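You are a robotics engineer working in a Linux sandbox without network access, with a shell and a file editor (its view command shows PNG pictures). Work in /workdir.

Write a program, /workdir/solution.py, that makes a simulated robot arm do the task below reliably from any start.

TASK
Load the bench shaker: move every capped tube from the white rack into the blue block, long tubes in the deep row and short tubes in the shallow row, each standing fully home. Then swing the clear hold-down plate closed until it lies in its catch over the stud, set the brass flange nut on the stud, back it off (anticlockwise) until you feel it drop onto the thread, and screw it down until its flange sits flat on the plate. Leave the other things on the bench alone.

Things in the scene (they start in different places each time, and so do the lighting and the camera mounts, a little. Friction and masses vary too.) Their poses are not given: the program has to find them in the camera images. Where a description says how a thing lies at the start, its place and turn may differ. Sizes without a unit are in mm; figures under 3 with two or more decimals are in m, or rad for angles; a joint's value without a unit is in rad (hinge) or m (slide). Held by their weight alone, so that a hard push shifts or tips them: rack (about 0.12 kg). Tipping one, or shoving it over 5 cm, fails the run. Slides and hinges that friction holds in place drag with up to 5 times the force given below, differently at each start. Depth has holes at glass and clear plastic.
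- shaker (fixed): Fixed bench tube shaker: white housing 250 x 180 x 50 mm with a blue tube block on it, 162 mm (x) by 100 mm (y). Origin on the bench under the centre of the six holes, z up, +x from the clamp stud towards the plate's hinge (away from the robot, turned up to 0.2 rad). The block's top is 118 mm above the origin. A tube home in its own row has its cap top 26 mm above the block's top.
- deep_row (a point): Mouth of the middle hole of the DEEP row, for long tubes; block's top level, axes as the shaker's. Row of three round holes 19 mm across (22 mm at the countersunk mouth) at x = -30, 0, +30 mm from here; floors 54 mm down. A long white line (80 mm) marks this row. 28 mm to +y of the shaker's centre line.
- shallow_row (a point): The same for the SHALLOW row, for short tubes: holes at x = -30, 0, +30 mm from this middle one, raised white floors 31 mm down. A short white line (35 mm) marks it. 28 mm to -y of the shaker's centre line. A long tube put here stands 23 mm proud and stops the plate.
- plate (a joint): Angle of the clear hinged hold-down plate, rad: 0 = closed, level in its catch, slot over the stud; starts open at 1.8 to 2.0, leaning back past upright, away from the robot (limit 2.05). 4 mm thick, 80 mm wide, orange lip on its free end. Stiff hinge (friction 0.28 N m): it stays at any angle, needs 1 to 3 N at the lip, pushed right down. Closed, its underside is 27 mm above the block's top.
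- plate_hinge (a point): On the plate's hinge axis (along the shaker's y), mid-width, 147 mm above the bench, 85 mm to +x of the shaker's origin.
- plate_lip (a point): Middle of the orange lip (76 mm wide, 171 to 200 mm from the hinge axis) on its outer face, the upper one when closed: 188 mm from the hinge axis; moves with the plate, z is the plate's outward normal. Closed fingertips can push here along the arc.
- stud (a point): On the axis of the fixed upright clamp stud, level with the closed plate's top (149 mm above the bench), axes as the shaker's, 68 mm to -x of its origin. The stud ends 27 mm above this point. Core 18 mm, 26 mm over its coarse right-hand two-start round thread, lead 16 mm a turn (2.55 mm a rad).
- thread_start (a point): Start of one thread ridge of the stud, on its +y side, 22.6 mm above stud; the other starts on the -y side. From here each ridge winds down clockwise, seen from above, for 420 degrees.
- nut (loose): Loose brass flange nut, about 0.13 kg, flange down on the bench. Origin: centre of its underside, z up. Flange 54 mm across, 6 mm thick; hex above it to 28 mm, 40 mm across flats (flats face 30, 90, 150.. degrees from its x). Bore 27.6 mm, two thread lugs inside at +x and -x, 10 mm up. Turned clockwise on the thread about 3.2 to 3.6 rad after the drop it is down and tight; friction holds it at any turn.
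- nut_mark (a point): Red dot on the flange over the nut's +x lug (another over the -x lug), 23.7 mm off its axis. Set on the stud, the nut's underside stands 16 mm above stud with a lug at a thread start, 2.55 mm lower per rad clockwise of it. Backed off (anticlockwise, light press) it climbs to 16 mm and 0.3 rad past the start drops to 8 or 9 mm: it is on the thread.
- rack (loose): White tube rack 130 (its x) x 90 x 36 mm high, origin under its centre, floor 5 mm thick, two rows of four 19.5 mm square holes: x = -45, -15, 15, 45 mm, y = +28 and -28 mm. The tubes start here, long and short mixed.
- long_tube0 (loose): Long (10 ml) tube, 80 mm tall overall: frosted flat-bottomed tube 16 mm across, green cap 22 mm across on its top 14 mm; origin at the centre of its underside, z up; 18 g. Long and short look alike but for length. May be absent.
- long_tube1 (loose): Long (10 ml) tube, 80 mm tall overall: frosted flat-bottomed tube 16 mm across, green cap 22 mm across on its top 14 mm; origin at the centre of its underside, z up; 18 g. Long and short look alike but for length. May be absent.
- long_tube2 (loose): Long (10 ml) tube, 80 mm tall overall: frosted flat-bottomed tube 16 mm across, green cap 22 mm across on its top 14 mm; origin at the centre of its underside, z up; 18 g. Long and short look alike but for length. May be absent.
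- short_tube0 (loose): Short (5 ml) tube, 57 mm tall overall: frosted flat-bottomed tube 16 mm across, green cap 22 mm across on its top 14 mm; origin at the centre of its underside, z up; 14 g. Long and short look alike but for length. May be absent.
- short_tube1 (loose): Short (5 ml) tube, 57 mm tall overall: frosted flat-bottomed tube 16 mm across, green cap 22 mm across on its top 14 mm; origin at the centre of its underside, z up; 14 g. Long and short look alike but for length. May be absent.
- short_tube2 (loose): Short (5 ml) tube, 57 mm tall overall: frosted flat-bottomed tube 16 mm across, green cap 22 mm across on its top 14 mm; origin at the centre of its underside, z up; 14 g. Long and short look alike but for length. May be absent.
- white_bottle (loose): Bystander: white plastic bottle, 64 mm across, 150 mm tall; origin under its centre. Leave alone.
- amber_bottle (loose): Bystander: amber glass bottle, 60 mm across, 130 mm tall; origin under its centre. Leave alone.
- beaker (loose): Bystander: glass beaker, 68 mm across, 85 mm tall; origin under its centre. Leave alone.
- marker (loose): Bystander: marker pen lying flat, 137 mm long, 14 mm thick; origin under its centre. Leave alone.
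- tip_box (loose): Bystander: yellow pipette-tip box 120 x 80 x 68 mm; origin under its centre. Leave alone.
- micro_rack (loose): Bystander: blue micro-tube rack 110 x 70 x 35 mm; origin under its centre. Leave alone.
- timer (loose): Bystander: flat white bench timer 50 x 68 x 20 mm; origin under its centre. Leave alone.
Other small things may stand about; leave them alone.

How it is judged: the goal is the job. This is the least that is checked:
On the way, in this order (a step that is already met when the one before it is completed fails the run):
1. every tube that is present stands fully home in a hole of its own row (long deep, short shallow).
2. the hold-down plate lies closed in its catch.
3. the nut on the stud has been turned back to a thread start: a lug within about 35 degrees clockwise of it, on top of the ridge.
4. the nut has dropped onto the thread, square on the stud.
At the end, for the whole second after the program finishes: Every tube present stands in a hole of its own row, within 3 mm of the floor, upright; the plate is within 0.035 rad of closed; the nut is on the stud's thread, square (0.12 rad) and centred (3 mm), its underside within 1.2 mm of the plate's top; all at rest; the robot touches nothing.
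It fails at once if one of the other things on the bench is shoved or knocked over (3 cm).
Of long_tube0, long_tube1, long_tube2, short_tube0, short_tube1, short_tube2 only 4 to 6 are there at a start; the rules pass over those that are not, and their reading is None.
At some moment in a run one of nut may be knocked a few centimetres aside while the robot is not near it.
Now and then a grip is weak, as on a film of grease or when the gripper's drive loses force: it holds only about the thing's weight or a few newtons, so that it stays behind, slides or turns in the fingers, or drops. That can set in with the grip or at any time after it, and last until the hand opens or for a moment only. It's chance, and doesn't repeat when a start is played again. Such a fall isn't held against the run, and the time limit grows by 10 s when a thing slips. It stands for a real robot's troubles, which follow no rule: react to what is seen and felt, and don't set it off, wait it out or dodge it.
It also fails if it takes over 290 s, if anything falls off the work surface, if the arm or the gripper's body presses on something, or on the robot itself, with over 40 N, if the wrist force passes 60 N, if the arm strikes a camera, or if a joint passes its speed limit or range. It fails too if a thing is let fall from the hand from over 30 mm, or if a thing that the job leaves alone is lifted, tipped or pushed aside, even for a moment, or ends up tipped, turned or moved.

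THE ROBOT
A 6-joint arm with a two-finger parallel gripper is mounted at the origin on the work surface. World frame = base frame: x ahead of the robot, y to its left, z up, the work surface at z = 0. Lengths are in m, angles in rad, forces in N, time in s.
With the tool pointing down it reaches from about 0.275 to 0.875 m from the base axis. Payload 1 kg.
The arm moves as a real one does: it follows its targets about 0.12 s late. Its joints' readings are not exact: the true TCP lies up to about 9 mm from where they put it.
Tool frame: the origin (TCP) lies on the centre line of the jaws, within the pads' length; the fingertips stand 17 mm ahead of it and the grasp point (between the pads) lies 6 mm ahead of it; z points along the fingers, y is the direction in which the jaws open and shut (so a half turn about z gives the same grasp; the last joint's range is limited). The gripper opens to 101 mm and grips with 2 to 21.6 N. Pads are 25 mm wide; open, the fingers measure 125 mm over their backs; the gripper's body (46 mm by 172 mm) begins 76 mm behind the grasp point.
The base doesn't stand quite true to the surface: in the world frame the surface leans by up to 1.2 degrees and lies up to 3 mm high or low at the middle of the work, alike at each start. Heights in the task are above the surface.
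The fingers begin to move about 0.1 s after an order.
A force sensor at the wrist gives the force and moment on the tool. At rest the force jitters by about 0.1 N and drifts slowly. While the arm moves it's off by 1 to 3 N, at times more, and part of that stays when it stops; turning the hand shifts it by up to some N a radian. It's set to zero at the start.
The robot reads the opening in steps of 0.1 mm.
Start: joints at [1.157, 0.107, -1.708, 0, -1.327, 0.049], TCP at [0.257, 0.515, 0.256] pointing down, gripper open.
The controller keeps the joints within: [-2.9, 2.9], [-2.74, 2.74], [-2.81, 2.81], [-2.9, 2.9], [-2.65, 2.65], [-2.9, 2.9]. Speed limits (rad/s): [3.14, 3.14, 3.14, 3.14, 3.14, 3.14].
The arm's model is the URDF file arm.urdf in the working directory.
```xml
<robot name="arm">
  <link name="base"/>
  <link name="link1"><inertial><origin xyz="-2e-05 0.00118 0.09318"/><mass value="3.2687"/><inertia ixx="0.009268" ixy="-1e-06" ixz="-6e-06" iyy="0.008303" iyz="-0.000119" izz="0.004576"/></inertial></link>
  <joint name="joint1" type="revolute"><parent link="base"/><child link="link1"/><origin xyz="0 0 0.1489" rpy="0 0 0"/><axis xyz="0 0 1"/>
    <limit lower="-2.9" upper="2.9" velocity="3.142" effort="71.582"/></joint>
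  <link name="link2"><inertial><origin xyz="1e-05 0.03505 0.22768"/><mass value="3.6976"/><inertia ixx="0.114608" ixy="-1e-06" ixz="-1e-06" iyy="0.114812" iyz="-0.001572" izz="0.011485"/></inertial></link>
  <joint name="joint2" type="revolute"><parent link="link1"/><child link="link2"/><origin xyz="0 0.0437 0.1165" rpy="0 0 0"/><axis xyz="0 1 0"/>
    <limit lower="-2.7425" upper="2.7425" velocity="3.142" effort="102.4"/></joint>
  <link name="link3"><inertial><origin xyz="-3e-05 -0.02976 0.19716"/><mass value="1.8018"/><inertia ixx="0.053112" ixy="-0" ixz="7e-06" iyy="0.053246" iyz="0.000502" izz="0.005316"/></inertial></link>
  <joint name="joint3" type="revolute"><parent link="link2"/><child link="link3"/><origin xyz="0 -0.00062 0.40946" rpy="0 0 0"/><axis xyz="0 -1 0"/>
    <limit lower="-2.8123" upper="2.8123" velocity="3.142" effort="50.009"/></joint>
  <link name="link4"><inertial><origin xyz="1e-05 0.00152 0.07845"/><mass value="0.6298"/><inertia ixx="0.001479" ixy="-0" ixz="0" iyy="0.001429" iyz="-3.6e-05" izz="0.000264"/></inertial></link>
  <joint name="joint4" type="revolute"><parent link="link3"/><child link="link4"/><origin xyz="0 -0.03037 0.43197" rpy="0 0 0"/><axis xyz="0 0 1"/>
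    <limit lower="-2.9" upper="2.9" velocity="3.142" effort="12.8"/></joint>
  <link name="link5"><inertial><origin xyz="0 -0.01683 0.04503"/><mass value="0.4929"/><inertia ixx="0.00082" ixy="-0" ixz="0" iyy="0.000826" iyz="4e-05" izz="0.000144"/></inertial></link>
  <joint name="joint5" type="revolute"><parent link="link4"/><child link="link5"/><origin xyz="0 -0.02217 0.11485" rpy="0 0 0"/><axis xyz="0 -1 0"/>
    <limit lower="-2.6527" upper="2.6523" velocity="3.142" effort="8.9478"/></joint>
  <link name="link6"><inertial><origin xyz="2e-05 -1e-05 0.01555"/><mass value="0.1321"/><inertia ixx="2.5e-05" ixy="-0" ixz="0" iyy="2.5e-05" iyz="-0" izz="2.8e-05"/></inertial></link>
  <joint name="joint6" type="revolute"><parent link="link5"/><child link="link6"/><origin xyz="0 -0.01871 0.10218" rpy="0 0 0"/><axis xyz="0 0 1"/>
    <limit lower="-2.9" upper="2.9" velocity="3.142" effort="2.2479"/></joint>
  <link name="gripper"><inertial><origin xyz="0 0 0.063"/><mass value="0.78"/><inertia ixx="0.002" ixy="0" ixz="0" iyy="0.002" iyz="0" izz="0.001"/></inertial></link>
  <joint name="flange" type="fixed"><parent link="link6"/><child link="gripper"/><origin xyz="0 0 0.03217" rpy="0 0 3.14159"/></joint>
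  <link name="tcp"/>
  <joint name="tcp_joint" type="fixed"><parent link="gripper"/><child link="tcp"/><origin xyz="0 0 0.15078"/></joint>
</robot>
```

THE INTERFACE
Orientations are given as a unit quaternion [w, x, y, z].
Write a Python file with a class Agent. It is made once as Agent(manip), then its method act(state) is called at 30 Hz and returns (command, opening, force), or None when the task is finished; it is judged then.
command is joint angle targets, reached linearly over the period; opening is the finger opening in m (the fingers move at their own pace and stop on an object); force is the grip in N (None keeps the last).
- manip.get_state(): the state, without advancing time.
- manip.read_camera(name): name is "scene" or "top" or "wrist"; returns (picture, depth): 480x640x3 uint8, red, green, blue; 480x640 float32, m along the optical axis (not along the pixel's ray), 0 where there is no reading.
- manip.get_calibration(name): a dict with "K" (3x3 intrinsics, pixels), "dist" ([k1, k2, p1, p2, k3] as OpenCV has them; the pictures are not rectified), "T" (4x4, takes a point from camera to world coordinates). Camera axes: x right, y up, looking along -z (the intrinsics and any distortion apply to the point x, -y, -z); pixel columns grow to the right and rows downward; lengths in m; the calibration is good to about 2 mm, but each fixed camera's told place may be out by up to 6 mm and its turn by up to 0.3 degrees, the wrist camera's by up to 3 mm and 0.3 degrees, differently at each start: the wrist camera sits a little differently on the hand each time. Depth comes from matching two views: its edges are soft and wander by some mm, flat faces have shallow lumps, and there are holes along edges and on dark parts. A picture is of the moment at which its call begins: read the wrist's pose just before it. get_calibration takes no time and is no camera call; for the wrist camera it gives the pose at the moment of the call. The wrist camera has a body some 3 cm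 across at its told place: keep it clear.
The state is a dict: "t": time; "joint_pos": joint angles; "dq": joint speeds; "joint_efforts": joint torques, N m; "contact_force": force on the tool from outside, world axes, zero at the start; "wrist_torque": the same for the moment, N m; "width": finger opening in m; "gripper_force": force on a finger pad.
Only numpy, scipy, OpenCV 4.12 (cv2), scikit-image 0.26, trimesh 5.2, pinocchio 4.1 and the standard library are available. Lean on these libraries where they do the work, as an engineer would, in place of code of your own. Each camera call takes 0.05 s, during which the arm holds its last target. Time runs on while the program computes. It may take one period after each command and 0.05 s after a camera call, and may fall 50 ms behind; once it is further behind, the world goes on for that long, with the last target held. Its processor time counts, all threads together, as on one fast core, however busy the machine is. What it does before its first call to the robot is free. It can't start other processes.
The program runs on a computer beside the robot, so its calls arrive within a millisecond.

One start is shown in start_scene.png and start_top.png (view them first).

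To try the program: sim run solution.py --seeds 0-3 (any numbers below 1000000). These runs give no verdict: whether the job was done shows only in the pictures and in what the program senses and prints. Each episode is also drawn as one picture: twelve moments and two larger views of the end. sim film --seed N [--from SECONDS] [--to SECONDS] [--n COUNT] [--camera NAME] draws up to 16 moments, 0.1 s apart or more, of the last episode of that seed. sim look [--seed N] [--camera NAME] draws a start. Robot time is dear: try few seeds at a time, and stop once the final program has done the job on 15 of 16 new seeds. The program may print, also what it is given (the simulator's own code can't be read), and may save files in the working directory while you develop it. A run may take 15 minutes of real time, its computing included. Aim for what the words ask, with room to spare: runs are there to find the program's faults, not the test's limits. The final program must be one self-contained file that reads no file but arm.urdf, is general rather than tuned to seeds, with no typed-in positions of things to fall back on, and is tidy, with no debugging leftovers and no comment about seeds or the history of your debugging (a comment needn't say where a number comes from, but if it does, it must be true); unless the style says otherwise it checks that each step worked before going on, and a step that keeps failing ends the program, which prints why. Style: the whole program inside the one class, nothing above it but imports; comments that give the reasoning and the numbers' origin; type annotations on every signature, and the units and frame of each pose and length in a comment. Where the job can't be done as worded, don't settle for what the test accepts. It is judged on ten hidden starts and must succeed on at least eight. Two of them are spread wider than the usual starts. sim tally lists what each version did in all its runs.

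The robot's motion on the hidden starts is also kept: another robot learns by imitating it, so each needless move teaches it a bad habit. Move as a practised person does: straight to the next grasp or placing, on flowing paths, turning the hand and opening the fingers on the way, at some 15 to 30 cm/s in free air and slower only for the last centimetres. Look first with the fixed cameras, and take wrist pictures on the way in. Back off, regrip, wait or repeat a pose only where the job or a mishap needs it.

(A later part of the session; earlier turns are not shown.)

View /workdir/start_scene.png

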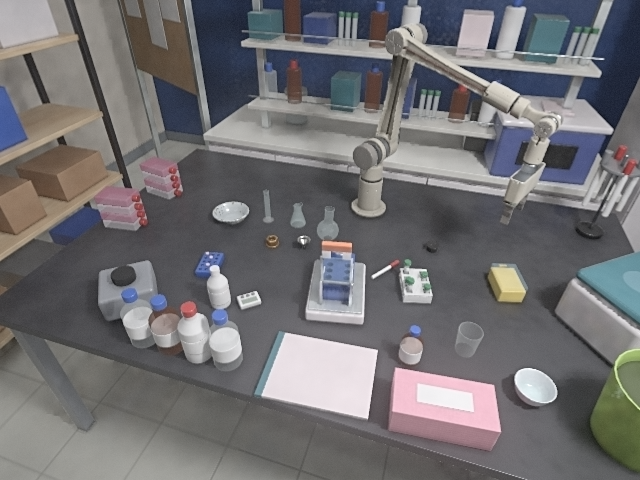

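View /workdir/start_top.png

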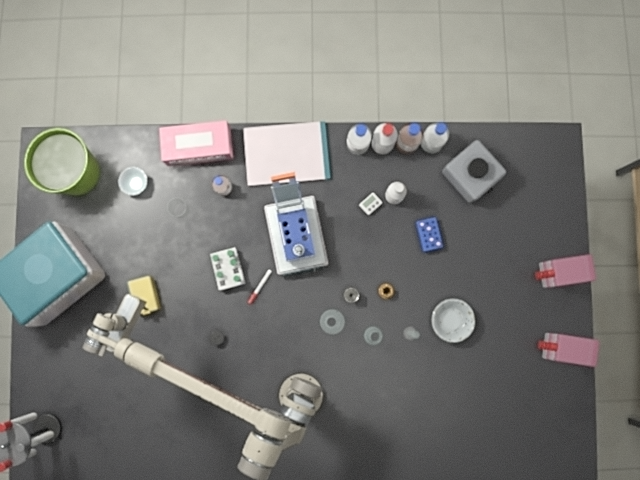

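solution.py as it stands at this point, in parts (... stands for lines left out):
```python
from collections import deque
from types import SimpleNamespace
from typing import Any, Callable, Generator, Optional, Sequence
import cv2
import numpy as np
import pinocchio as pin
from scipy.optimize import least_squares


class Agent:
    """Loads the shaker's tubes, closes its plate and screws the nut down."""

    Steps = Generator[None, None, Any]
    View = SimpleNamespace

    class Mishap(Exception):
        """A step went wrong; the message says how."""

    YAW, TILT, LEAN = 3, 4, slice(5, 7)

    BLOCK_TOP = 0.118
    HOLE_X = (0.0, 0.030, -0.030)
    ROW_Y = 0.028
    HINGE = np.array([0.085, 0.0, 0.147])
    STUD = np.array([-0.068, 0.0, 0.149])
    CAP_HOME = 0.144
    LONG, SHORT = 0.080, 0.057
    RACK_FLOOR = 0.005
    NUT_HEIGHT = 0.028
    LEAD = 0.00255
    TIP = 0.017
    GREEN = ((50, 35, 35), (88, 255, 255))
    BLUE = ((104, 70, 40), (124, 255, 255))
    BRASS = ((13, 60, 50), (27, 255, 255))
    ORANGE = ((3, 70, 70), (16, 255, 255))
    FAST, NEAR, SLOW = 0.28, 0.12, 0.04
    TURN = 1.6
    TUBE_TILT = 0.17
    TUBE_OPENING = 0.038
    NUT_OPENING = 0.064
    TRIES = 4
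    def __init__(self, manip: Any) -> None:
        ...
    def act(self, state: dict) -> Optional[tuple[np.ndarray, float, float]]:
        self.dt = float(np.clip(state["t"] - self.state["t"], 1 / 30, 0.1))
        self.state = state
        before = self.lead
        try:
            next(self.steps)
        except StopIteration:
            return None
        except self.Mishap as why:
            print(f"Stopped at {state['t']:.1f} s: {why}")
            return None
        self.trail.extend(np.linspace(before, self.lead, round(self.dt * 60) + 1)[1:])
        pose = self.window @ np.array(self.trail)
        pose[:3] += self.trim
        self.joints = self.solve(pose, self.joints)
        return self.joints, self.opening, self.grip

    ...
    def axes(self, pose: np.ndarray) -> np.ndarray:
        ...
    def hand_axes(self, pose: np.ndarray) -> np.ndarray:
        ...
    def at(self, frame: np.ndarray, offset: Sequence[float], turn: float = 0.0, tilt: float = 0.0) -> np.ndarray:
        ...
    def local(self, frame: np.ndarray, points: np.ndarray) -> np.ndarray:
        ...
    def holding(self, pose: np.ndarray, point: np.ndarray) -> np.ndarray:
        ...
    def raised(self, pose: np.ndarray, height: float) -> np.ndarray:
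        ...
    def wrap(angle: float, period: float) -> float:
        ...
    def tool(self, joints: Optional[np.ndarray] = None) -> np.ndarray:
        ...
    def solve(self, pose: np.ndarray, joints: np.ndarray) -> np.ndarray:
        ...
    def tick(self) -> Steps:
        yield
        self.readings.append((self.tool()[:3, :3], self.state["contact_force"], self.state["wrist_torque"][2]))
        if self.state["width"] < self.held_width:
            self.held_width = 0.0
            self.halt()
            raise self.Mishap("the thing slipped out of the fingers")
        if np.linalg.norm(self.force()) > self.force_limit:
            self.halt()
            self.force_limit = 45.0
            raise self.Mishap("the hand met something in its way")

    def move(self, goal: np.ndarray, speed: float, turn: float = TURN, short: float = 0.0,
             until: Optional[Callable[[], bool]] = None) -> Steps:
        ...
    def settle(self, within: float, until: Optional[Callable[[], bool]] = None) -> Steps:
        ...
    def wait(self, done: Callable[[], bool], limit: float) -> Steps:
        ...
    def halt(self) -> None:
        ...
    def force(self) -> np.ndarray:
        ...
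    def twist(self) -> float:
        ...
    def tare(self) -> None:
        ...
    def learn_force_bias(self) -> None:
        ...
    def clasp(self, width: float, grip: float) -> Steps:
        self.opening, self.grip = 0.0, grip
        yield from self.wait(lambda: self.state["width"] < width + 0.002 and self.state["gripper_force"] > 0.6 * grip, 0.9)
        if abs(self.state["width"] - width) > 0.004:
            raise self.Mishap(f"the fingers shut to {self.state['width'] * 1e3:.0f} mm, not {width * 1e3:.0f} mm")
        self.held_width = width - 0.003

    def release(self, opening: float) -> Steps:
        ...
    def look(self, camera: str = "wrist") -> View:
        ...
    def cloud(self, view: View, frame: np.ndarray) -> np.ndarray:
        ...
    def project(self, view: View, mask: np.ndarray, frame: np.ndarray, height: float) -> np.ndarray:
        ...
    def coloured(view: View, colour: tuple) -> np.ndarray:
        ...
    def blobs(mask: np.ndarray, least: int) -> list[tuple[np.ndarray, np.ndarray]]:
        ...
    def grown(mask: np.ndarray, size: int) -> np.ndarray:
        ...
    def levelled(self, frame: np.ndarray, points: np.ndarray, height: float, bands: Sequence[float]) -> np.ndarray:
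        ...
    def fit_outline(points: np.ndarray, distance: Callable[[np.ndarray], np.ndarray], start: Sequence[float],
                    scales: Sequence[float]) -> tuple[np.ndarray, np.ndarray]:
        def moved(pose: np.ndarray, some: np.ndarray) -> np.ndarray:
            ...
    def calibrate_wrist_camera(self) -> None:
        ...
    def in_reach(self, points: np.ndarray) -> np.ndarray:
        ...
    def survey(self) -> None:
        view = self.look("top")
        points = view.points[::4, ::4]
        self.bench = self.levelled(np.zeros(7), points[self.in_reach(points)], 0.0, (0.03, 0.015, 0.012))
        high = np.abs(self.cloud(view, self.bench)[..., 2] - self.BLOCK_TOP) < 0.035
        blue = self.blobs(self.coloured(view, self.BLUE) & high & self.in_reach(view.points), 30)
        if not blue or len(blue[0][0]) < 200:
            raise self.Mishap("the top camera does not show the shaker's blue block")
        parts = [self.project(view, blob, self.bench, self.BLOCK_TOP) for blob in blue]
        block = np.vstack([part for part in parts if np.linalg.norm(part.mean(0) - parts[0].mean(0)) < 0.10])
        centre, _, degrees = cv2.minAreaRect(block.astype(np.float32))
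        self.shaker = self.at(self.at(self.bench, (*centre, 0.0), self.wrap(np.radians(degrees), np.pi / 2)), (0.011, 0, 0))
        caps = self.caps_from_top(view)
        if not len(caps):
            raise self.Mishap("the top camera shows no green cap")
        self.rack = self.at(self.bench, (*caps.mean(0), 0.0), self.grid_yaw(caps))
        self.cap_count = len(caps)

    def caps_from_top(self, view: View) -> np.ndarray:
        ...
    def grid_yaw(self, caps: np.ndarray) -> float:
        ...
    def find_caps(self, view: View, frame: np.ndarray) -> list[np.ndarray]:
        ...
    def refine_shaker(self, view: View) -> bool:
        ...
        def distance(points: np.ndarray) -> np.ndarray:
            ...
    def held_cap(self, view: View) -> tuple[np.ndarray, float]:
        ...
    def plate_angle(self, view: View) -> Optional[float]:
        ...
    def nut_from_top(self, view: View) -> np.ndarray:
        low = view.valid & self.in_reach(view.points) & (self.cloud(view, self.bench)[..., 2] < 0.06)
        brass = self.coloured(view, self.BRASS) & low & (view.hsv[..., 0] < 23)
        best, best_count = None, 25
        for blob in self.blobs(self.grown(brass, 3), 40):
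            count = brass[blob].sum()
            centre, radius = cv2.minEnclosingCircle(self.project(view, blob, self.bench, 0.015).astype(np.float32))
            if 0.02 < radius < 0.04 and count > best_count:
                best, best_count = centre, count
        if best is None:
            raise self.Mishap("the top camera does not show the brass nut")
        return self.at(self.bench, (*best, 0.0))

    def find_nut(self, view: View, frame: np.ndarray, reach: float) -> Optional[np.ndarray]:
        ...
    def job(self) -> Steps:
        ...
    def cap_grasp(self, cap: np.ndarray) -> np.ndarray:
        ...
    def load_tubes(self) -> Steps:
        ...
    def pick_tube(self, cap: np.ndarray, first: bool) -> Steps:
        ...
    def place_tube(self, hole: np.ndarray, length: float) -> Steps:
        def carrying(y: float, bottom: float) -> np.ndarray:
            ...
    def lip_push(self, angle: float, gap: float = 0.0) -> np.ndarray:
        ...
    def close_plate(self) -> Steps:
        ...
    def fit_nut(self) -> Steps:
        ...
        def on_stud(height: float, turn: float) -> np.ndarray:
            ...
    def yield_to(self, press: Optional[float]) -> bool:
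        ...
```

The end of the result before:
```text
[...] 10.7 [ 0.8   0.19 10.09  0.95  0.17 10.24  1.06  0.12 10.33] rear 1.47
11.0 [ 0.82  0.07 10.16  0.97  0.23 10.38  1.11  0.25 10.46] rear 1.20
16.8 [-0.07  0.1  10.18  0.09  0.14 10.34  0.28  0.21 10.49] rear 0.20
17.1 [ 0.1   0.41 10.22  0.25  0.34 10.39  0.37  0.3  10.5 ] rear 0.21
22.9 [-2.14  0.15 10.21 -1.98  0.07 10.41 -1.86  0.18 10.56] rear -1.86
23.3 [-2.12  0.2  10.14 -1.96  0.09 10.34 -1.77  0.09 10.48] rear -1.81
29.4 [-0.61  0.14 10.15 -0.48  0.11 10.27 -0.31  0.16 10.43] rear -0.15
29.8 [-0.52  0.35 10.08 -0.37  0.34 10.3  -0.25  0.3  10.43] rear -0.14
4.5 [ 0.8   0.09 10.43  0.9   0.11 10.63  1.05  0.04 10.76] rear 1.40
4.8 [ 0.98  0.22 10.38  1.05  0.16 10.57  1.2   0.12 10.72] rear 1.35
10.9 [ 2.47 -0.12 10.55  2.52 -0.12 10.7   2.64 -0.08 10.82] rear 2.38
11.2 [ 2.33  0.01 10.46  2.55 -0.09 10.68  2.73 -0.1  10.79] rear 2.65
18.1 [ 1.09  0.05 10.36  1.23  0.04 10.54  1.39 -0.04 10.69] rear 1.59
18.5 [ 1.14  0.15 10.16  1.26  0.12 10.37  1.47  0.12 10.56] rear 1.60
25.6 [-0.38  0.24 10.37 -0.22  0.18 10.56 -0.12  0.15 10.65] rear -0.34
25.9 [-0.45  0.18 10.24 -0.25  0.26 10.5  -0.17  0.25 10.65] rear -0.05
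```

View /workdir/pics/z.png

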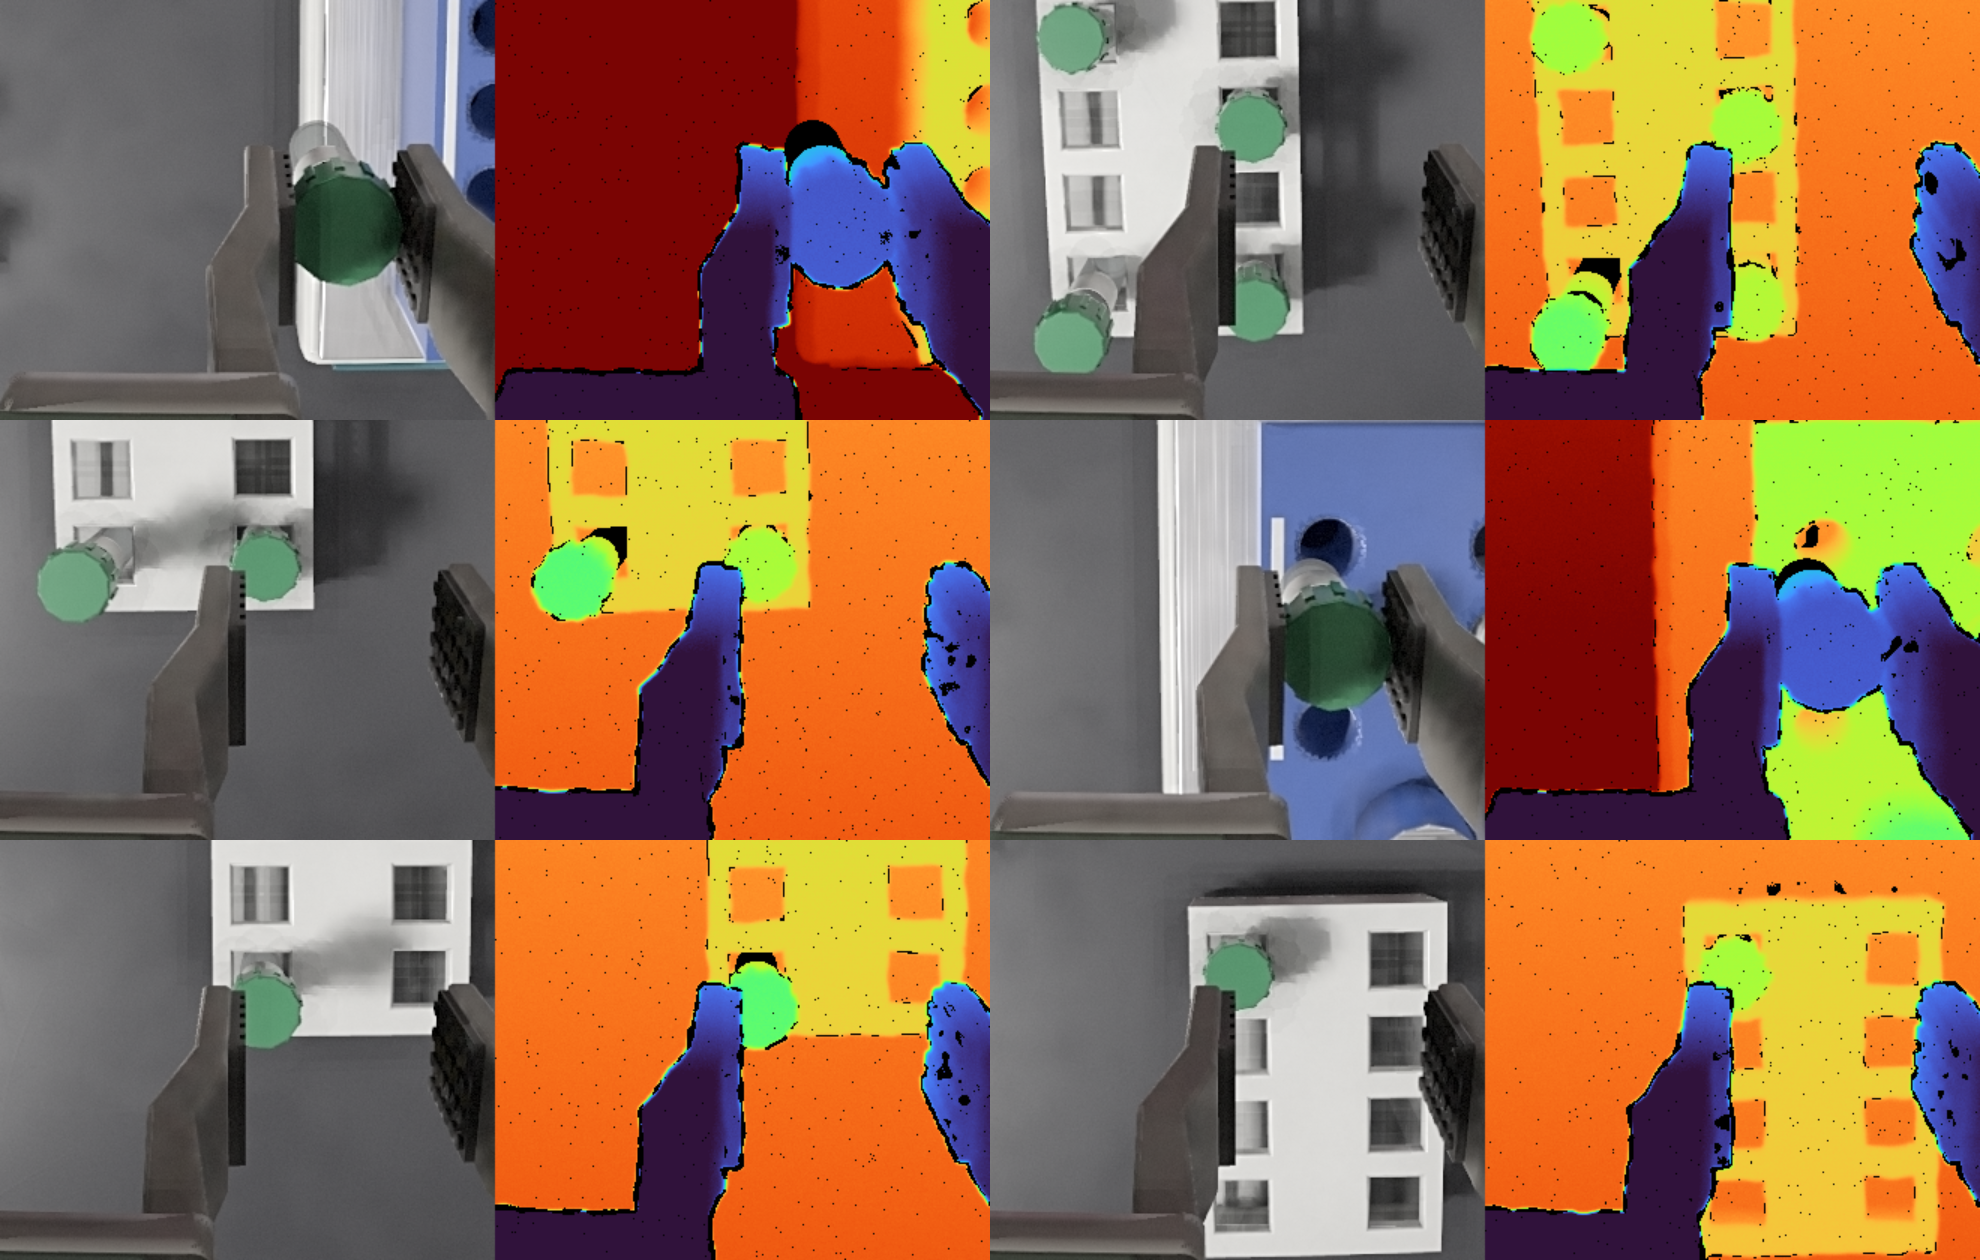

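```bash
cd /workdir; cat > solution.py <<'E'
from collections import deque
from itertools import product
from types import SimpleNamespace
from typing import Any, Callable, Generator, Optional, Sequence

import cv2
import numpy as np
import pinocchio as pin
from scipy.optimize import least_squares


class Agent:
    """Loads the shaker's tubes, closes its plate and screws the nut down.

    The top camera tells roughly where things are. Everything that is touched is then measured with the
    wrist camera from close by, so the joints' reading error, the same for camera and fingers, drops out.
    The job is one generator that yields once a control period.

    Units are m, rad, N and s throughout. A *pose* is [x, y, z, yaw, tilt, lean_x, lean_y] in the world
    frame (as the joint readings give it): lean is the small turn that takes world z to the bench's normal,
    yaw the turn about that normal, and tilt (hand only) swings the fingers from straight down towards the
    pose's +x. The pose of a thing also serves as its frame, with z = 0 on the bench.
    """

    Steps = Generator[None, None, Any]
    View = SimpleNamespace  # one picture with its points, see look()
    Tube = SimpleNamespace  # top: middle of the cap's top, m, world; length: m

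    class Mishap(Exception):
        """A step went wrong; the message says how."""

    YAW, TILT, LEAN = 3, 4, slice(5, 7)

    # From the task text; m, shaker frame.
    BLOCK_TOP, CAP_HOME, ROW_Y = 0.118, 0.144, 0.028
    HOLE_X = (0.0, 0.030, -0.030)  # in filling order: the hole beside the stud only if it is needed
    HINGE = np.array([0.085, 0.0, 0.147])
    STUD = np.array([-0.068, 0.0, 0.149])
    THREAD_START = np.pi / 2  # rad about the stud from the shaker's x; the other start is opposite
    # From the task text; m.
    LONG, SHORT = 0.080, 0.057
    CAP_WIDTH, NUT_WIDTH, NUT_HEIGHT = 0.022, 0.040, 0.028
    THREAD_PITCH = 0.00255  # m per rad
    TIP = np.array([0.0, 0.0, 0.017])  # fingertips, tool frame

    # OpenCV HSV ranges, set wide around the values seen in the cameras.
    GREEN = ((50, 35, 20), (88, 255, 255))
    BLUE = ((104, 70, 40), (124, 255, 255))
    BRASS = ((13, 60, 50), (27, 255, 255))
    ORANGE = ((3, 70, 70), (16, 255, 255))

    PERIOD = 1 / 30  # s
    FAST, NEAR, SLOW = 0.28, 0.12, 0.06  # m/s: free air, last centimetres, entering a hole
    TURN = 1.6  # rad/s, half the joints' limit
    # The camera stands 68 mm ahead of the fingers and would meet the open plate over the far holes.
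    # This tilt (rad) draws it back 24 mm and still keeps the fingers off the stud at the near holes.
    TUBE_TILT = 0.17
    TUBE_OPENING = 0.038  # m: 8 mm each side of a cap, and the fingers' backs miss the other row
    NUT_OPENING = 0.060  # m: 7 mm each side of the hex's corners
    NUT_GRASP = 0.0265  # m, TCP above the nut's underside: the fingertips stay 3.5 mm off the flange
    FREE_FORCE = 15.0  # N that count as a bump in free air; the sensor's own error reaches about 7 N
    CELL = 0.0025  # m, grid of the height map, which covers world x 0..1 and y -0.8..0.8
    TRIES = 5

    def __init__(self, manip: Any) -> None:
        cv2.setNumThreads(1)
        self.model = pin.buildModelFromUrdf("arm.urdf")
        self.data = self.model.createData()
        self.tcp_id = self.model.getFrameId("tcp")
        self.pixels = np.mgrid[:480, :640][::-1].transpose(1, 2, 0).astype(np.float32)
        self.rays: dict[str, np.ndarray] = {}  # per camera, each pixel's ray at unit depth, camera frame
        self.camera_shift = np.zeros(3)  # m, tool frame: true minus told place of the wrist camera

        # The hand as points, m, tool frame. The finger is the one at +y with the jaws shut. The other
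        # parts are the body (with the fingers' carriages), the camera and the wrist, each 5 mm oversize.
        self.finger = np.vstack([self.box((-0.0125, 0.0, -0.02), (0.0125, 0.008, 0.017), 0.004),
                                 self.box((-0.0125, 0.002, -0.065), (0.0125, 0.012, -0.02), 0.006)])
        self.body = np.vstack([self.box((-0.028, -0.091, -0.13), (0.028, 0.091, -0.062), 0.009),
                               self.box((0.048, -0.036, -0.15), (0.088, 0.004, -0.11), 0.01),
                               self.box((-0.045, -0.045, -0.30), (0.045, 0.045, -0.13), 0.02)])

        self.manip = manip
        self.state = manip.get_state()
        self.joints = np.array(self.state["joint_pos"])
        self.opening, self.grip = self.state["width"], 15.0

        # Motion: the lead pose runs along straight lines and the hand is sent its 0.4 s weighted
        # mean, which rounds the corners (by about 10 mm at full speed) and eases every start and stop.
        tool = self.tool()
        self.lead = np.r_[tool[:3, 3], np.arctan2(tool[0, 1], -tool[1, 1]), 0.0, 0.0, 0.0]
        self.window = np.hanning(14)[1:-1] / np.hanning(14).sum()
        self.trail = deque([self.lead] * len(self.window), maxlen=len(self.window))
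        self.trim = np.zeros(3)  # m, world: added by force control
        self.centring = False  # give way to sideways force
        self.press: Optional[float] = None  # N to bear down with, in place of holding a height

        # Touch: (tool axes, force, moment about z) of each period, world axes, and the sensor's offsets.
        self.readings: list[tuple[np.ndarray, np.ndarray, float]] = []
        self.bias_tool, self.bias_world, self.bias_twist = np.zeros(3), np.zeros(3), 0.0
        self.force_limit = self.FREE_FORCE
        self.held_width = 0.0  # m; above zero while something is held, which is lost below this width

        # What is known of the scene; survey() gives the frames their first values.
        self.bench, self.shaker, self.rack = np.zeros(7), np.zeros(7), np.zeros(7)
        self.top_view: Optional[Agent.View] = None
        self.shaker_measured = self.plate_closed = False
        self.waiting: list[Agent.Tube] = []
        self.homed: list[np.ndarray] = []  # cap tops, m, shaker frame
        # The thing in the hand: its cap top or underside (m, tool frame), the hand's tilt that stands
        # it upright, and for the nut the turn from the hand's x to a lug.
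        self.held, self.held_tilt, self.lug = np.zeros(3), 0.0, 0.0
        self.steps = self.job()

    def act(self, state: dict) -> Optional[tuple[np.ndarray, float, float]]:
        self.state = state
        try:
            next(self.steps)
        except StopIteration:
            return None
        except self.Mishap as why:
            print(f"Stopped at {state['t']:.1f} s: {why}")
            return None
        self.trail.append(self.lead)
        pose = self.smoothed()
        pose[:3] += self.trim
        most = 2.6 * self.PERIOD  # rad a period, below the 3.14 rad/s limit
        self.joints = self.joints + np.clip(self.solve(pose, self.joints) - self.joints, -most, most)
        return self.joints, self.opening, self.grip

    # ------------------------------------------------------------------ geometry

    def axes(self, pose: np.ndarray) -> np.ndarray:
        """Axes of a pose taken as a frame (z up from the bench), as columns in the world frame."""
        return pin.exp3(np.r_[pose[self.LEAN], 0.0]) @ pin.rpy.rpyToMatrix(0.0, 0.0, pose[self.YAW])

    def hand_axes(self, pose: np.ndarray) -> np.ndarray:
        """Tool axes of a hand pose, as columns in the world frame."""
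        return self.axes(pose) @ pin.rpy.rpyToMatrix(np.pi, -pose[self.TILT], 0.0)

    def at(self, frame: np.ndarray, offset: Sequence[float], turn: float = 0.0, tilt: float = 0.0) -> np.ndarray:
        """World pose at an offset (m) and a turn (rad) given in the frame."""
        return np.r_[frame[:3] + self.axes(frame) @ offset, frame[self.YAW] + turn, tilt, frame[self.LEAN]]

    def local(self, frame: np.ndarray, points: np.ndarray) -> np.ndarray:
        """World points (m) in the frame."""
        return (points - frame[:3]) @ self.axes(frame)

    def holding(self, pose: np.ndarray, point: np.ndarray) -> np.ndarray:
        """Hand pose, turned as given, that brings a point of the tool frame (m) to the pose's place."""
        return np.r_[pose[:3] - self.hand_axes(pose) @ point, pose[3:]]

    def raised(self, pose: np.ndarray, by: float) -> np.ndarray:
        """The pose moved up the bench's normal (m)."""
        return self.at(pose, (0.0, 0.0, by), tilt=pose[self.TILT])

    def lifted(self, pose: np.ndarray, height: float) -> np.ndarray:
        """The pose raised to at least this height above the bench (m)."""
        return self.raised(pose, max(0.0, height - self.local(self.shaker, pose[:3])[2]))

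    @staticmethod
    def wrap(angle: float, period: float, around: float = 0.0) -> float:
        """The angle plus whole periods, as near as possible to `around` (rad)."""
        return around + (angle - around + period / 2) % period - period / 2

    @staticmethod
    def box(low: Sequence[float], high: Sequence[float], step: float) -> np.ndarray:
        """Lattice of points filling a box (m, any frame), at most a step apart."""
        sides = [np.linspace(a, b, int(np.ceil((b - a) / step)) + 1) for a, b in zip(low, high)]
        return np.stack(np.meshgrid(*sides), -1).reshape(-1, 3)

    def tool(self, joints: Optional[np.ndarray] = None) -> np.ndarray:
        """Tool-to-world transform at the given joints, by default the measured ones."""
        pin.framesForwardKinematics(self.model, self.data, self.state["joint_pos"] if joints is None else joints)
        return self.data.oMf[self.tcp_id].homogeneous.copy()

    def solve(self, pose: np.ndarray, joints: np.ndarray) -> np.ndarray:
        """Joints for a hand pose, by damped Newton steps from nearby joints."""
        goal = self.hand_axes(pose)
        for _ in range(3):
            tool = self.tool(joints)
            error = np.r_[pose[:3] - tool[:3, 3], pin.log3(goal @ tool[:3, :3].T)]
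            jac = pin.computeFrameJacobian(self.model, self.data, joints, self.tcp_id, pin.LOCAL_WORLD_ALIGNED)
            joints = joints + jac.T @ np.linalg.solve(jac @ jac.T + 1e-4 * np.eye(6), error)
        return np.clip(joints, self.model.lowerPositionLimit + 0.03, self.model.upperPositionLimit - 0.03)

    # ------------------------------------------------------------------ motion and touch

    def smoothed(self) -> np.ndarray:
        """The hand pose being commanded, before force control's trim."""
        return self.window @ np.array(self.trail)

    def tick(self) -> Steps:
        """Let one period pass, watching for a lost grip or a bump, and run the force control."""
        yield
        tool = self.tool()
        self.readings.append((tool[:3, :3], self.state["contact_force"], self.state["wrist_torque"][2]))
        force = self.force()
        if self.state["width"] < self.held_width:
            self.held_width = 0.0
            raise self.Mishap("the thing slipped out of the fingers")
        if np.linalg.norm(force) > self.force_limit:
            raise self.Mishap(f"the hand met {np.linalg.norm(force):.0f} N in its way")
        if self.centring:
            # 0.8 mm/s a newton, beyond the 1 N that the sensor's error may account for.
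            self.trim[:2] += 0.0008 * np.clip(force[:2] - np.clip(force[:2], -1.0, 1.0), -8.0, 8.0) * self.PERIOD
        if self.press is not None:
            # The joints' servos integrate their error, so a target a little under the measured height
            # builds force up and a target at that height keeps it. 0.5 mm a newton settles in 0.5 s.
            self.trim[2] = tool[2, 3] - self.smoothed()[2] + 0.0005 * np.clip(force[2] - self.press, -5.0, 5.0)

    def move(self, goal: np.ndarray, speed: float, turn: float = TURN,
             until: Optional[Callable[[], bool]] = None) -> Steps:
        """Run the lead to a hand pose (m/s, rad/s); True if `until` came true first.

        The hand is about 0.35 s behind when this returns, so the next move flows on from this one.
        """
        while until is None or not until():
            gap = goal - self.lead
            left = max(np.linalg.norm(gap[:3]) / speed, np.abs(gap[3:]).max() / turn)  # s
            if left < 0.3 * self.PERIOD:
                self.lead = goal.copy()
                return False
            self.lead = self.lead + gap * min(1.0, self.PERIOD / left)
            yield from self.tick()
        return True

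    def wait(self, done: Callable[[], bool], limit: float) -> Steps:
        """Wait at most `limit` s for a condition; returns whether it holds."""
        end = self.state["t"] + limit
        while not done() and self.state["t"] < end:
            yield from self.tick()
        return done()

    def settle(self, within: float) -> Steps:
        """Wait until the hand has come this near (m) to the lead."""
        yield from self.wait(lambda: np.linalg.norm(self.tool()[:3, 3] - self.lead[:3] - self.trim) < within, 0.8)

    def halt(self) -> None:
        """Stop where the hand now is, and end any force control."""
        tool = self.tool()
        self.lead = self.smoothed()
        jaws = tool[:3, 1] @ self.axes(self.lead)
        self.lead[self.YAW] += np.arctan2(jaws[0], -jaws[1])
        self.lead[:3], self.trim = tool[:3, 3], np.zeros(3)
        self.centring, self.press = False, None
        self.trail.extend([self.lead] * len(self.trail))

    def back_away(self, why: Exception, by: float) -> Steps:
        """After a mishap: say so, stop, and rise (m) out of whatever was touched."""
        print(f"At {self.state['t']:.1f} s {why}; trying again.")
        self.halt()
        self.force_limit = 45.0
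        yield from self.move(self.raised(self.lead, by), self.NEAR)
        yield from self.settle(0.003)
        self.tare()
        self.force_limit = self.FREE_FORCE

    def force(self) -> np.ndarray:
        """Outside force on the tool since the last tare; N, world axes."""
        return np.mean([force - axes @ self.bias_tool for axes, force, _ in self.readings[-2:]], 0) - self.bias_world

    def twist(self) -> float:
        """Outside moment about world z since the last tare; N m, anticlockwise positive."""
        return np.mean([twist for _, _, twist in self.readings[-2:]]) - self.bias_twist

    def tare(self) -> None:
        """Take the last 0.2 s, in which nothing was touched, as zero force."""
        self.bias_world = np.mean([force - axes @ self.bias_tool for axes, force, _ in self.readings[-6:]], 0)
        self.bias_twist = np.mean([twist for _, _, twist in self.readings[-6:]])

    def learn_force_bias(self) -> None:
        """Fit the part of the sensor's offset that turns with the hand to the run so far, then tare."""
        axes = np.array([reading[0] for reading in self.readings[::3]])
        force = np.array([reading[1] for reading in self.readings[::3]])
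        free = np.linalg.norm(force - np.median(force, 0), axis=1) < 6.0
        axes, force = axes[free] - axes[free].mean(0), force[free] - force[free].mean(0)
        self.bias_tool = np.r_[np.linalg.lstsq(axes[:, :2, :2].reshape(-1, 2), force[:, :2].ravel())[0], 0.0]
        self.tare()

    def clasp(self, width: float, grip: float) -> Steps:
        """Shut the fingers (N) on a thing of known width (m) and check that they stop on it."""
        self.opening, self.grip = 0.0, grip
        yield from self.wait(lambda: self.state["width"] < width + 0.002 and self.state["gripper_force"] > grip / 2, 0.7)
        if abs(self.state["width"] - width) > 0.004:
            raise self.Mishap(f"the fingers shut to {self.state['width'] * 1e3:.0f} mm, not {width * 1e3:.0f} mm")
        self.held_width = width - 0.004

    def release(self, opening: float) -> Steps:
        """Open the fingers to this width (m); returns as soon as they are off the thing."""
        free = min(self.state["width"] + 0.005, opening - 0.001)
        self.held_width, self.opening = 0.0, opening
        yield from self.wait(lambda: self.state["width"] > free, 0.8)

    # ------------------------------------------------------------------ pictures

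    def look(self, camera: str = "wrist") -> View:
        """A picture: colours, and for each pixel its ray and its point (m, world), valid where it has depth."""
        tool = self.tool(self.manip.get_state()["joint_pos"])
        calibration = self.manip.get_calibration(camera)
        picture, depth = self.manip.read_camera(camera)
        if camera not in self.rays:
            flat = cv2.undistortPoints(self.pixels.reshape(-1, 1, 2), calibration["K"], calibration["dist"])
            self.rays[camera] = np.dstack([flat.reshape(480, 640, 2) * [1, -1], -np.ones((480, 640))]).astype(np.float32)
        eye = calibration["T"][:3, 3] + (tool[:3, :3] @ self.camera_shift if camera == "wrist" else 0.0)
        rays = cv2.transform(self.rays[camera], calibration["T"][:3, :3])
        depth = cv2.medianBlur(depth, 5)
        return SimpleNamespace(hsv=cv2.cvtColor(picture, cv2.COLOR_RGB2HSV), depth=depth, valid=depth > 0, rays=rays,
                               points=rays * depth[..., None] + eye.astype(np.float32), eye=eye, tool=tool)

    def cloud(self, view: View, frame: np.ndarray) -> np.ndarray:
        """Every pixel's point in the frame (m)."""
        back = self.axes(frame).T
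        return cv2.transform(view.points, np.c_[back, -back @ frame[:3]])

    def project(self, view: View, pixels: Any, frame: np.ndarray, height: float) -> np.ndarray:
        """x, y (m, frame) at which the pixels' rays reach a height: sharper than their depth at edges."""
        eye, rays = self.local(frame, view.eye), view.rays[pixels] @ self.axes(frame)
        return (eye[:2] + rays[:, :2] * (height - eye[2]) / rays[:, 2:]).astype(np.float32)

    @staticmethod
    def coloured(view: View, colour: tuple) -> np.ndarray:
        """Mask of the pixels in an HSV range that have depth."""
        return (cv2.inRange(view.hsv, *colour) > 0) & view.valid

    @staticmethod
    def grown(mask: np.ndarray, size: int) -> np.ndarray:
        """The mask dilated by a square of this many pixels."""
        return cv2.dilate(mask.astype(np.uint8), np.ones((size, size), np.uint8)) > 0

    @staticmethod
    def blobs(mask: np.ndarray, least: int) -> list[tuple[np.ndarray, np.ndarray]]:
        """Rows and columns of each connected part of at least this many pixels, largest first."""
        _, labels, stats, _ = cv2.connectedComponentsWithStats(mask.astype(np.uint8))
        found = []
        for label in np.argsort(-stats[:, cv2.CC_STAT_AREA]):
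            left, top, wide, high, area = stats[label]
            if label and area >= least:
                rows, columns = np.nonzero(labels[top:top + high, left:left + wide] == label)
                found.append((rows + top, columns + left))
        return found

    @staticmethod
    def disc(points: np.ndarray) -> tuple[np.ndarray, float, float]:
        """Centre, radius (m) and filled share of its circle, for the convex hull of flat points."""
        hull = cv2.convexHull((1e3 * points).astype(np.float32))
        moments, (_, radius) = cv2.moments(hull), cv2.minEnclosingCircle(hull)
        area = max(moments["m00"], 1e-6)
        return np.array([moments["m10"], moments["m01"]]) / area / 1e3, radius / 1e3, area / (np.pi * radius ** 2 + 1e-6)

    @staticmethod
    def in_reach(points: np.ndarray) -> np.ndarray:
        """Which points (m, world) lie ahead of the robot and within its reach."""
        return (points[..., 0] > 0.15) & (np.hypot(points[..., 0], points[..., 1]) < 0.85)

    def levelled(self, frame: np.ndarray, points: np.ndarray, height: float,
                 bands: Sequence[float] = (0.01, 0.003, 0.002)) -> np.ndarray:
        """The frame raised and leant so that the main plane of the points (m, world) lies at this height.

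        Each pass fits the points within one of the narrowing bands (m).
        """
        for band in bands:
            seen = self.local(frame, points) - [0.0, 0.0, height]
            seen = seen[np.abs(seen[:, 2]) < 0.03]
            if len(seen) < 100:
                break
            seen = seen[np.abs(seen[:, 2] - np.median(seen[:, 2])) < band]
            slope_x, slope_y, rise = np.linalg.lstsq(np.c_[seen[:, :2], np.ones(len(seen))], seen[:, 2])[0]
            frame = self.at(frame, (0.0, 0.0, rise))
            frame[self.LEAN] += (self.axes(frame) @ [slope_y, -slope_x, 0.0])[:2]
        return frame

    @staticmethod
    def fit_outline(points: np.ndarray, distance: Callable[[np.ndarray], np.ndarray], start: Sequence[float],
                    scales: Sequence[float]) -> tuple[np.ndarray, np.ndarray]:
        """Fit (x, y, yaw) of an outline, given by its signed distance, to flat points (m).

        Outliers are discounted at each of the scales (m) in turn. Also returns the points within 1 mm
        of the outline, in the outline's frame.
        """
        def moved(place: np.ndarray, some: np.ndarray) -> np.ndarray:
            cos, sin = np.cos(place[2]), np.sin(place[2])
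            return (some - place[:2]) @ [[cos, -sin], [sin, cos]]

        few, place = points[::len(points) // 600 + 1], np.array(start, float)
        for scale in scales:
            place = least_squares(lambda p: 1e3 * distance(moved(p, few)), place, loss="cauchy", f_scale=1e3 * scale,
                                  x_scale=[1e-3, 1e-3, 0.03], max_nfev=12, ftol=1e-4).x
        fitted = moved(place, points)
        return place, fitted[np.abs(distance(fitted)) < 0.001]

    # ------------------------------------------------------------------ finding things

    def calibrate_wrist_camera(self) -> None:
        """Find how the wrist camera sits from where it sees the open fingers.

        The pads' faces lie evenly about tool y = 0. The fingers' front faces are at x = 12.1 mm and the
        step behind the pads at z = -10.5 mm, both measured with this camera over several mountings.
        """
        view = self.look()
        x, y, z = ((view.points[view.valid & (view.depth < 0.2)] - view.tool[:3, 3]) @ view.tool[:3, :3]).T
        pads = (np.abs(x) < 0.006) & (np.abs(z - 0.002) < 0.006)
        left, right = np.median(y[pads & (y > 0)]), np.median(y[pads & (y < 0)])
        behind = np.abs(y - (left + right) / 2) - (left - right) / 2  # m behind a pad's face
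        front = np.median(x[(np.abs(behind - 0.0045) < 0.0015) & (np.abs(z - 0.002) < 0.008) & (x > 0.005)])
        step = np.median(z[(np.abs(behind - 0.0013) < 0.0005) & (np.abs(x) < 0.006) & (np.abs(z + 0.010) < 0.007)])
        shift = np.array([0.0121 - front, -(left + right) / 2, -0.0105 - step])
        self.camera_shift = np.where(np.abs(shift) < 0.005, shift, 0.0)  # the mount is never out by more

    def survey(self) -> None:
        """Rough frames of the bench, the shaker and the rack from the top camera (good to about 20 mm)."""
        view = self.top_view = self.look("top")
        points = view.points[::4, ::4]
        self.bench = self.levelled(self.bench, points[self.in_reach(points)], 0.0, (0.03, 0.015, 0.012))
        # Height tells the block from the blue micro-tube rack, and size from the blue bottle caps.
        high = np.abs(self.cloud(view, self.bench)[..., 2] - self.BLOCK_TOP) < 0.035
        blue = self.blobs(self.coloured(view, self.BLUE) & high & self.in_reach(view.points), 30)
        if not blue or len(blue[0][0]) < 200:
            raise self.Mishap("the top camera does not show the shaker's blue block")
        parts = [self.project(view, blob, self.bench, self.BLOCK_TOP) for blob in blue]
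        block = np.vstack([part for part in parts if np.linalg.norm(part.mean(0) - parts[0].mean(0)) < 0.10])
        centre, _, degrees = cv2.minAreaRect(block)
        middle = self.at(self.bench, (*centre, 0.0), self.wrap(np.radians(degrees), np.pi / 2))
        self.shaker = self.at(middle, (0.011, 0.0, 0.0))  # the block was measured to span x = -92..70 mm
        caps = self.caps_from_top(view)
        if not len(caps):
            raise self.Mishap("the top camera shows no green cap")
        together = np.linalg.norm(caps[:, None] - caps, axis=2) < 0.12  # the rack's far holes are 106 mm apart
        caps = caps[together[together.sum(1).argmax()]]
        self.rack = self.at(self.bench, caps.mean(0) * [1, 1, 0], self.grid_yaw(caps))

    def caps_from_top(self, view: View) -> np.ndarray:
        """Places (m, bench frame) of the cap-sized green spots in a top picture, at the racked caps' height."""
        green = self.coloured(view, self.GREEN) & self.in_reach(view.points) & (view.points[..., 2] < 0.2)
        green &= cv2.blur(view.hsv[..., 1], (3, 3)) > 35
        spots = [self.project(view, blob, self.bench, 0.07).mean(0) for blob in self.blobs(green, 8) if len(blob[0]) < 150]
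        return np.array([(*spot, 0.07) for spot in spots]).reshape(-1, 3)

    @staticmethod
    def grid_yaw(caps: np.ndarray) -> float:
        """Turn (rad) of the rack's hole pattern that best explains the caps (m); the smaller turn on a tie."""
        holes = np.array([x + 1j * y for x in (-0.045, -0.015, 0.015, 0.045) for y in (-0.028, 0.028)])
        yaws = np.arange(-1.57, 1.57, 0.01)
        turned = (caps[:, 0] + 1j * caps[:, 1]) * np.exp(-1j * yaws)[:, None]
        placed = (turned - turned[:, :1])[:, None] + holes[:, None]  # the first cap in each hole in turn
        misses = placed - holes[np.abs(placed[..., None] - holes).argmin(-1)]
        return yaws[(misses.std(-1).min(-1) + 0.001 * np.abs(yaws)).argmin()]

    def upright_caps(self, view: View) -> list[np.ndarray]:
        """Middles (m, world) of the level cap tops that a wrist picture shows whole."""
        caps = []
        for rows, columns in self.blobs(self.coloured(view, self.GREEN) & (view.hsv[..., 1] > 50), 200):
            heights = self.local(self.rack, view.points[rows, columns])[:, 2]
            while len(heights) > 200:  # a tall cap may overlap a short one in the picture: peel from the top
                top = np.median(heights[heights > np.sort(heights)[-50] - 0.003])
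                face = np.abs(heights - top) < 0.0025
                centre, radius, filled = self.disc(self.project(view, (rows[face], columns[face]), self.rack, top))
                if 0.0095 < radius < 0.013 and filled > 0.82:
                    caps.append(self.at(self.rack, (*centre, top))[:3])
                lower = heights < top - 0.016
                rows, columns, heights = rows[lower], columns[lower], heights[lower]
        return caps

    def note_rack(self, view: View) -> None:
        """Bring the list of waiting tubes up to date with a wrist picture of the rack."""
        for top in self.upright_caps(view):
            x, y, height = self.local(self.rack, top)
            length = self.LONG if height > 0.0735 else self.SHORT  # racked caps stand at 85 or 62 mm
            if np.hypot(x, y) > 0.11 or abs(height - 0.005 - length) > 0.005:
                continue
            known = [tube for tube in self.waiting if np.linalg.norm(tube.top - top) < 0.015]
            if known:
                known[0].top = top
            else:
                self.waiting.append(SimpleNamespace(top=top, length=length))

    def measure_shaker(self, view: View) -> bool:
        """Refit the shaker's frame to the block's top and its white lines; False if too little of them shows."""
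        cloud = self.cloud(view, self.shaker)
        near = view.valid & (np.abs(cloud[..., 0] + 0.011) < 0.11) & (np.abs(cloud[..., 1]) < 0.085)
        blue = self.coloured(view, self.BLUE)
        inner = ~self.grown(~(blue & near & (np.abs(cloud[..., 2] - self.BLOCK_TOP) < 0.02)), 7)
        if inner.sum() < 3000:
            return False
        frame = self.levelled(self.shaker, view.points[inner][::7], self.BLOCK_TOP, (0.004, 0.0015))
        flush = near & (np.abs(self.cloud(view, frame)[..., 2] - self.BLOCK_TOP) < 0.003)
        white = flush & (view.hsv[..., 1] < 0.5 * np.median(view.hsv[..., 1][inner]))
        white = self.grown(~self.grown(~white, 3), 3)  # drops glints and slivers
        # Only edges against blue count: those against a cap or a finger are not the lines' own.
        edge = self.project(view, white & self.grown(blue & flush, 5) & self.grown(~white, 3), frame, self.BLOCK_TOP)
        edge = edge[(np.abs(edge[:, 0]) < 0.07) & (np.abs(np.abs(edge[:, 1]) - 0.0445) < 0.032)]
        if len(edge) < 150:
            return False

        def distance(points: np.ndarray) -> np.ndarray:
            # The lines were measured 4 mm wide at y = +-44.5 mm; edge pixels lie 0.2 mm inside them.
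            along = np.abs(points[:, 0]) - np.where(points[:, 1] > 0, 0.040, 0.0175)
            return np.maximum(along, np.abs(np.abs(points[:, 1]) - 0.0445) - 0.002) + 0.0002

        start = (0.0, np.median(edge[:, 1] - 0.0445 * np.sign(edge[:, 1])), 0.0)
        (x, y, yaw), good = self.fit_outline(edge, distance, start, (0.006, 0.0006))
        long, short = [np.ptp(line[:, 0]) if len(line) else 0.0 for line in (good[good[:, 1] > 0], good[good[:, 1] < 0])]
        if len(good) < 0.6 * len(edge) or not (long > 0.078 or (short > 0.033 and long > 0.03)):
            return False  # x is only fixed by a line seen from end to end
        self.shaker = self.at(frame, (x, y, 0.0), yaw)
        return True

    def measure_held_tube(self, view: View) -> None:
        """Measure the held cap's top and the tube's pitch between the pads; a hidden cap changes nothing."""
        points = (view.points[self.coloured(view, self.GREEN)] - view.tool[:3, 3]) @ view.tool[:3, :3]
        points = points[(np.abs(points[:, 1]) < 0.013) & (np.abs(points[:, 0]) < 0.028) & (np.abs(points[:, 2]) < 0.025)]
        if len(points) < 1500:
            return
        pitch = self.held_tilt
        for _ in range(4):
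            axes = pin.rpy.rpyToMatrix(0.0, -pitch, 0.0)  # the tube's, z down its length, in the tool frame
            seen = points @ axes
            face = seen[np.abs(seen[:, 2] - np.percentile(seen[:, 2], 25)) < 0.0025]
            centre, radius, filled = self.disc(face[:, :2])
            middle = face[np.linalg.norm(face[:, :2] - centre, axis=1) < 0.008]
            if len(middle) < 300:
                return
            pitch += np.polyfit(middle[:, 0], middle[:, 2], 1)[0]
        if radius < 0.013 and filled > 0.75:
            self.held = axes @ np.r_[centre, np.median(middle[:, 2])]
            if abs(pitch - self.held_tilt) > 0.02:  # less than that is the depth's lumps
                self.held_tilt = pitch

    def plate_angle(self, view: View) -> Optional[float]:
        """The plate's angle (rad) from its orange lip, or None if the lip is not in the picture."""
        lip = self.local(self.shaker, view.points[self.coloured(view, self.ORANGE)]) - self.HINGE
        on_arc = np.abs(np.hypot(lip[:, 0], lip[:, 2]) - 0.188) < 0.018
        lip = lip[on_arc & (np.abs(lip[:, 1]) < 0.042) & (lip[:, 2] > -0.01)]
        # The lip's face is 2 mm off the plate's middle, which is 0.011 rad at the lip's radius.
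        return float(np.median(np.arctan2(lip[:, 2], -lip[:, 0]))) - 0.011 if len(lip) > 100 else None

    def nut_from_top(self) -> np.ndarray:
        """Rough frame of the nut: the flange-sized patch of the top picture with most brass in it."""
        view = self.look("top")
        heights = self.cloud(view, self.bench)[..., 2]
        brass = self.coloured(view, self.BRASS) & self.in_reach(view.points) & (heights < 0.2)
        brass &= view.hsv[..., 0] < 23  # the tip box is yellower
        patches = []
        for blob in self.blobs(self.grown(brass, 3), 40):
            centre, radius, filled = self.disc(self.project(view, blob, self.bench, np.median(heights[blob])))
            if 0.02 < radius < 0.04 and filled > 0.5:
                patches.append((brass[blob].sum(), *centre))
        if not patches:
            raise self.Mishap("the top camera does not show the brass nut")
        return self.at(self.bench, (*max(patches)[1:], 0.0))

    def measure_nut(self, view: View, frame: np.ndarray, reach: float, marked: bool = True) -> Optional[np.ndarray]:
        """World pose of a flange-down nut within `reach` (m) of the frame's z axis, or None.

        The yaw is that of a lug, told by the red dots; with `marked` off, of the corner nearest the frame's x.
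        """
        cloud = self.cloud(view, frame)
        brass = self.coloured(view, self.BRASS) & (np.hypot(cloud[..., 0], cloud[..., 1]) < reach)
        if brass.sum() < 500:
            return None
        face = brass & (np.abs(cloud[..., 2] - np.percentile(cloud[brass][:, 2], 85)) < 0.002)
        top = np.median(cloud[face][:, 2])
        ring = self.project(view, max(self.blobs(face, 1), key=lambda blob: len(blob[0])), frame, top)
        centre, radius, filled = self.disc(ring)
        if not 0.020 < radius < 0.0255 or filled < 0.7:  # a hexagon of 23 mm to its corners fills 0.83
            return None
        hull = cv2.convexHull(ring)[:, 0]
        rim = np.vstack([np.linspace(a, b, int(np.linalg.norm(b - a) / 0.001) + 1, endpoint=False)
                         for a, b in zip(hull, np.roll(hull, 1, 0))])
        flats = np.array([np.cos(np.radians([30, 90, 150])), np.sin(np.radians([30, 90, 150]))])
        corner = np.angle((((ring - centre) @ [1, 1j]) ** 6).sum()) / 6
        # Soft depth edges take about 0.5 mm off the 20 mm to a flat.
        (x, y, yaw), _ = self.fit_outline(rim, lambda p: np.abs(p @ flats).max(1) - 0.0195, (*centre, corner), (0.001,))
        mark = 0.0
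        if marked:
            red = ((view.hsv[..., 0] < 7) | (view.hsv[..., 0] > 172)) & (view.hsv[..., 1] > 70)
            dots = (self.project(view, red, frame, top - 0.022) - [x, y]) @ [1, 1j]  # the flange's top
            dots = dots[np.abs(np.abs(dots) - 0.0237) < 0.004]
            if len(dots) < 4:
                return None
            mark = np.angle((dots ** 2).sum()) / 2
        return self.at(frame, (x, y, top - self.NUT_HEIGHT), self.wrap(yaw, np.pi / 3, mark))

    def measure_stray(self, view: View, length: float) -> Optional[tuple[np.ndarray, np.ndarray]]:
        """Cap top (m) and unit axis towards the foot, world frame, of a tube that is where none should be."""
        known = [tube.top for tube in self.waiting] + [self.at(self.shaker, cap)[:3] for cap in self.homed]
        up = self.axes(self.shaker)[:, 2]
        for top in self.upright_caps(view):
            if all(np.linalg.norm(top - other) > 0.012 for other in known):
                return top, -up
        green = self.coloured(view, self.GREEN) & (view.hsv[..., 1] > 50)
        new = green.copy()
        for top in known:
            new[green] &= np.linalg.norm(view.points[green] - top + 0.007 * up, axis=1) > 0.017
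        patches = [view.points[blob] for blob in self.blobs(new & self.in_reach(view.points), 150)]
        patches = [patch for patch in patches if np.linalg.norm(patch.std(0)) < 0.014]
        if not patches:
            return None
        cap = patches[0][::3]
        sight = (cap.mean(0) - view.eye) / np.linalg.norm(cap.mean(0) - view.eye)
        middle = cap.mean(0) + 0.008 * sight
        # The frosted body has no depth but its label has: find the direction in which points near the cap
        # lie on the near side of a 16 mm cylinder, and none inside it.
        near = view.points[view.valid & ~green]
        near = near[np.linalg.norm(near - middle, axis=1) < length - 0.015][::4]

        def direction(turn: float, rise: float) -> np.ndarray:
            return np.array([np.cos(turn) * np.cos(rise), np.sin(turn) * np.cos(rise), np.sin(rise)])

        def about(points: np.ndarray, origin: np.ndarray, axis: np.ndarray) -> tuple[np.ndarray, np.ndarray]:
            along = (points - origin) @ axis
            return along, points - origin - along[:, None] * axis

        def on_label(origin: np.ndarray, axis: np.ndarray) -> tuple[np.ndarray, int]:
            along, out = about(near, origin, axis)
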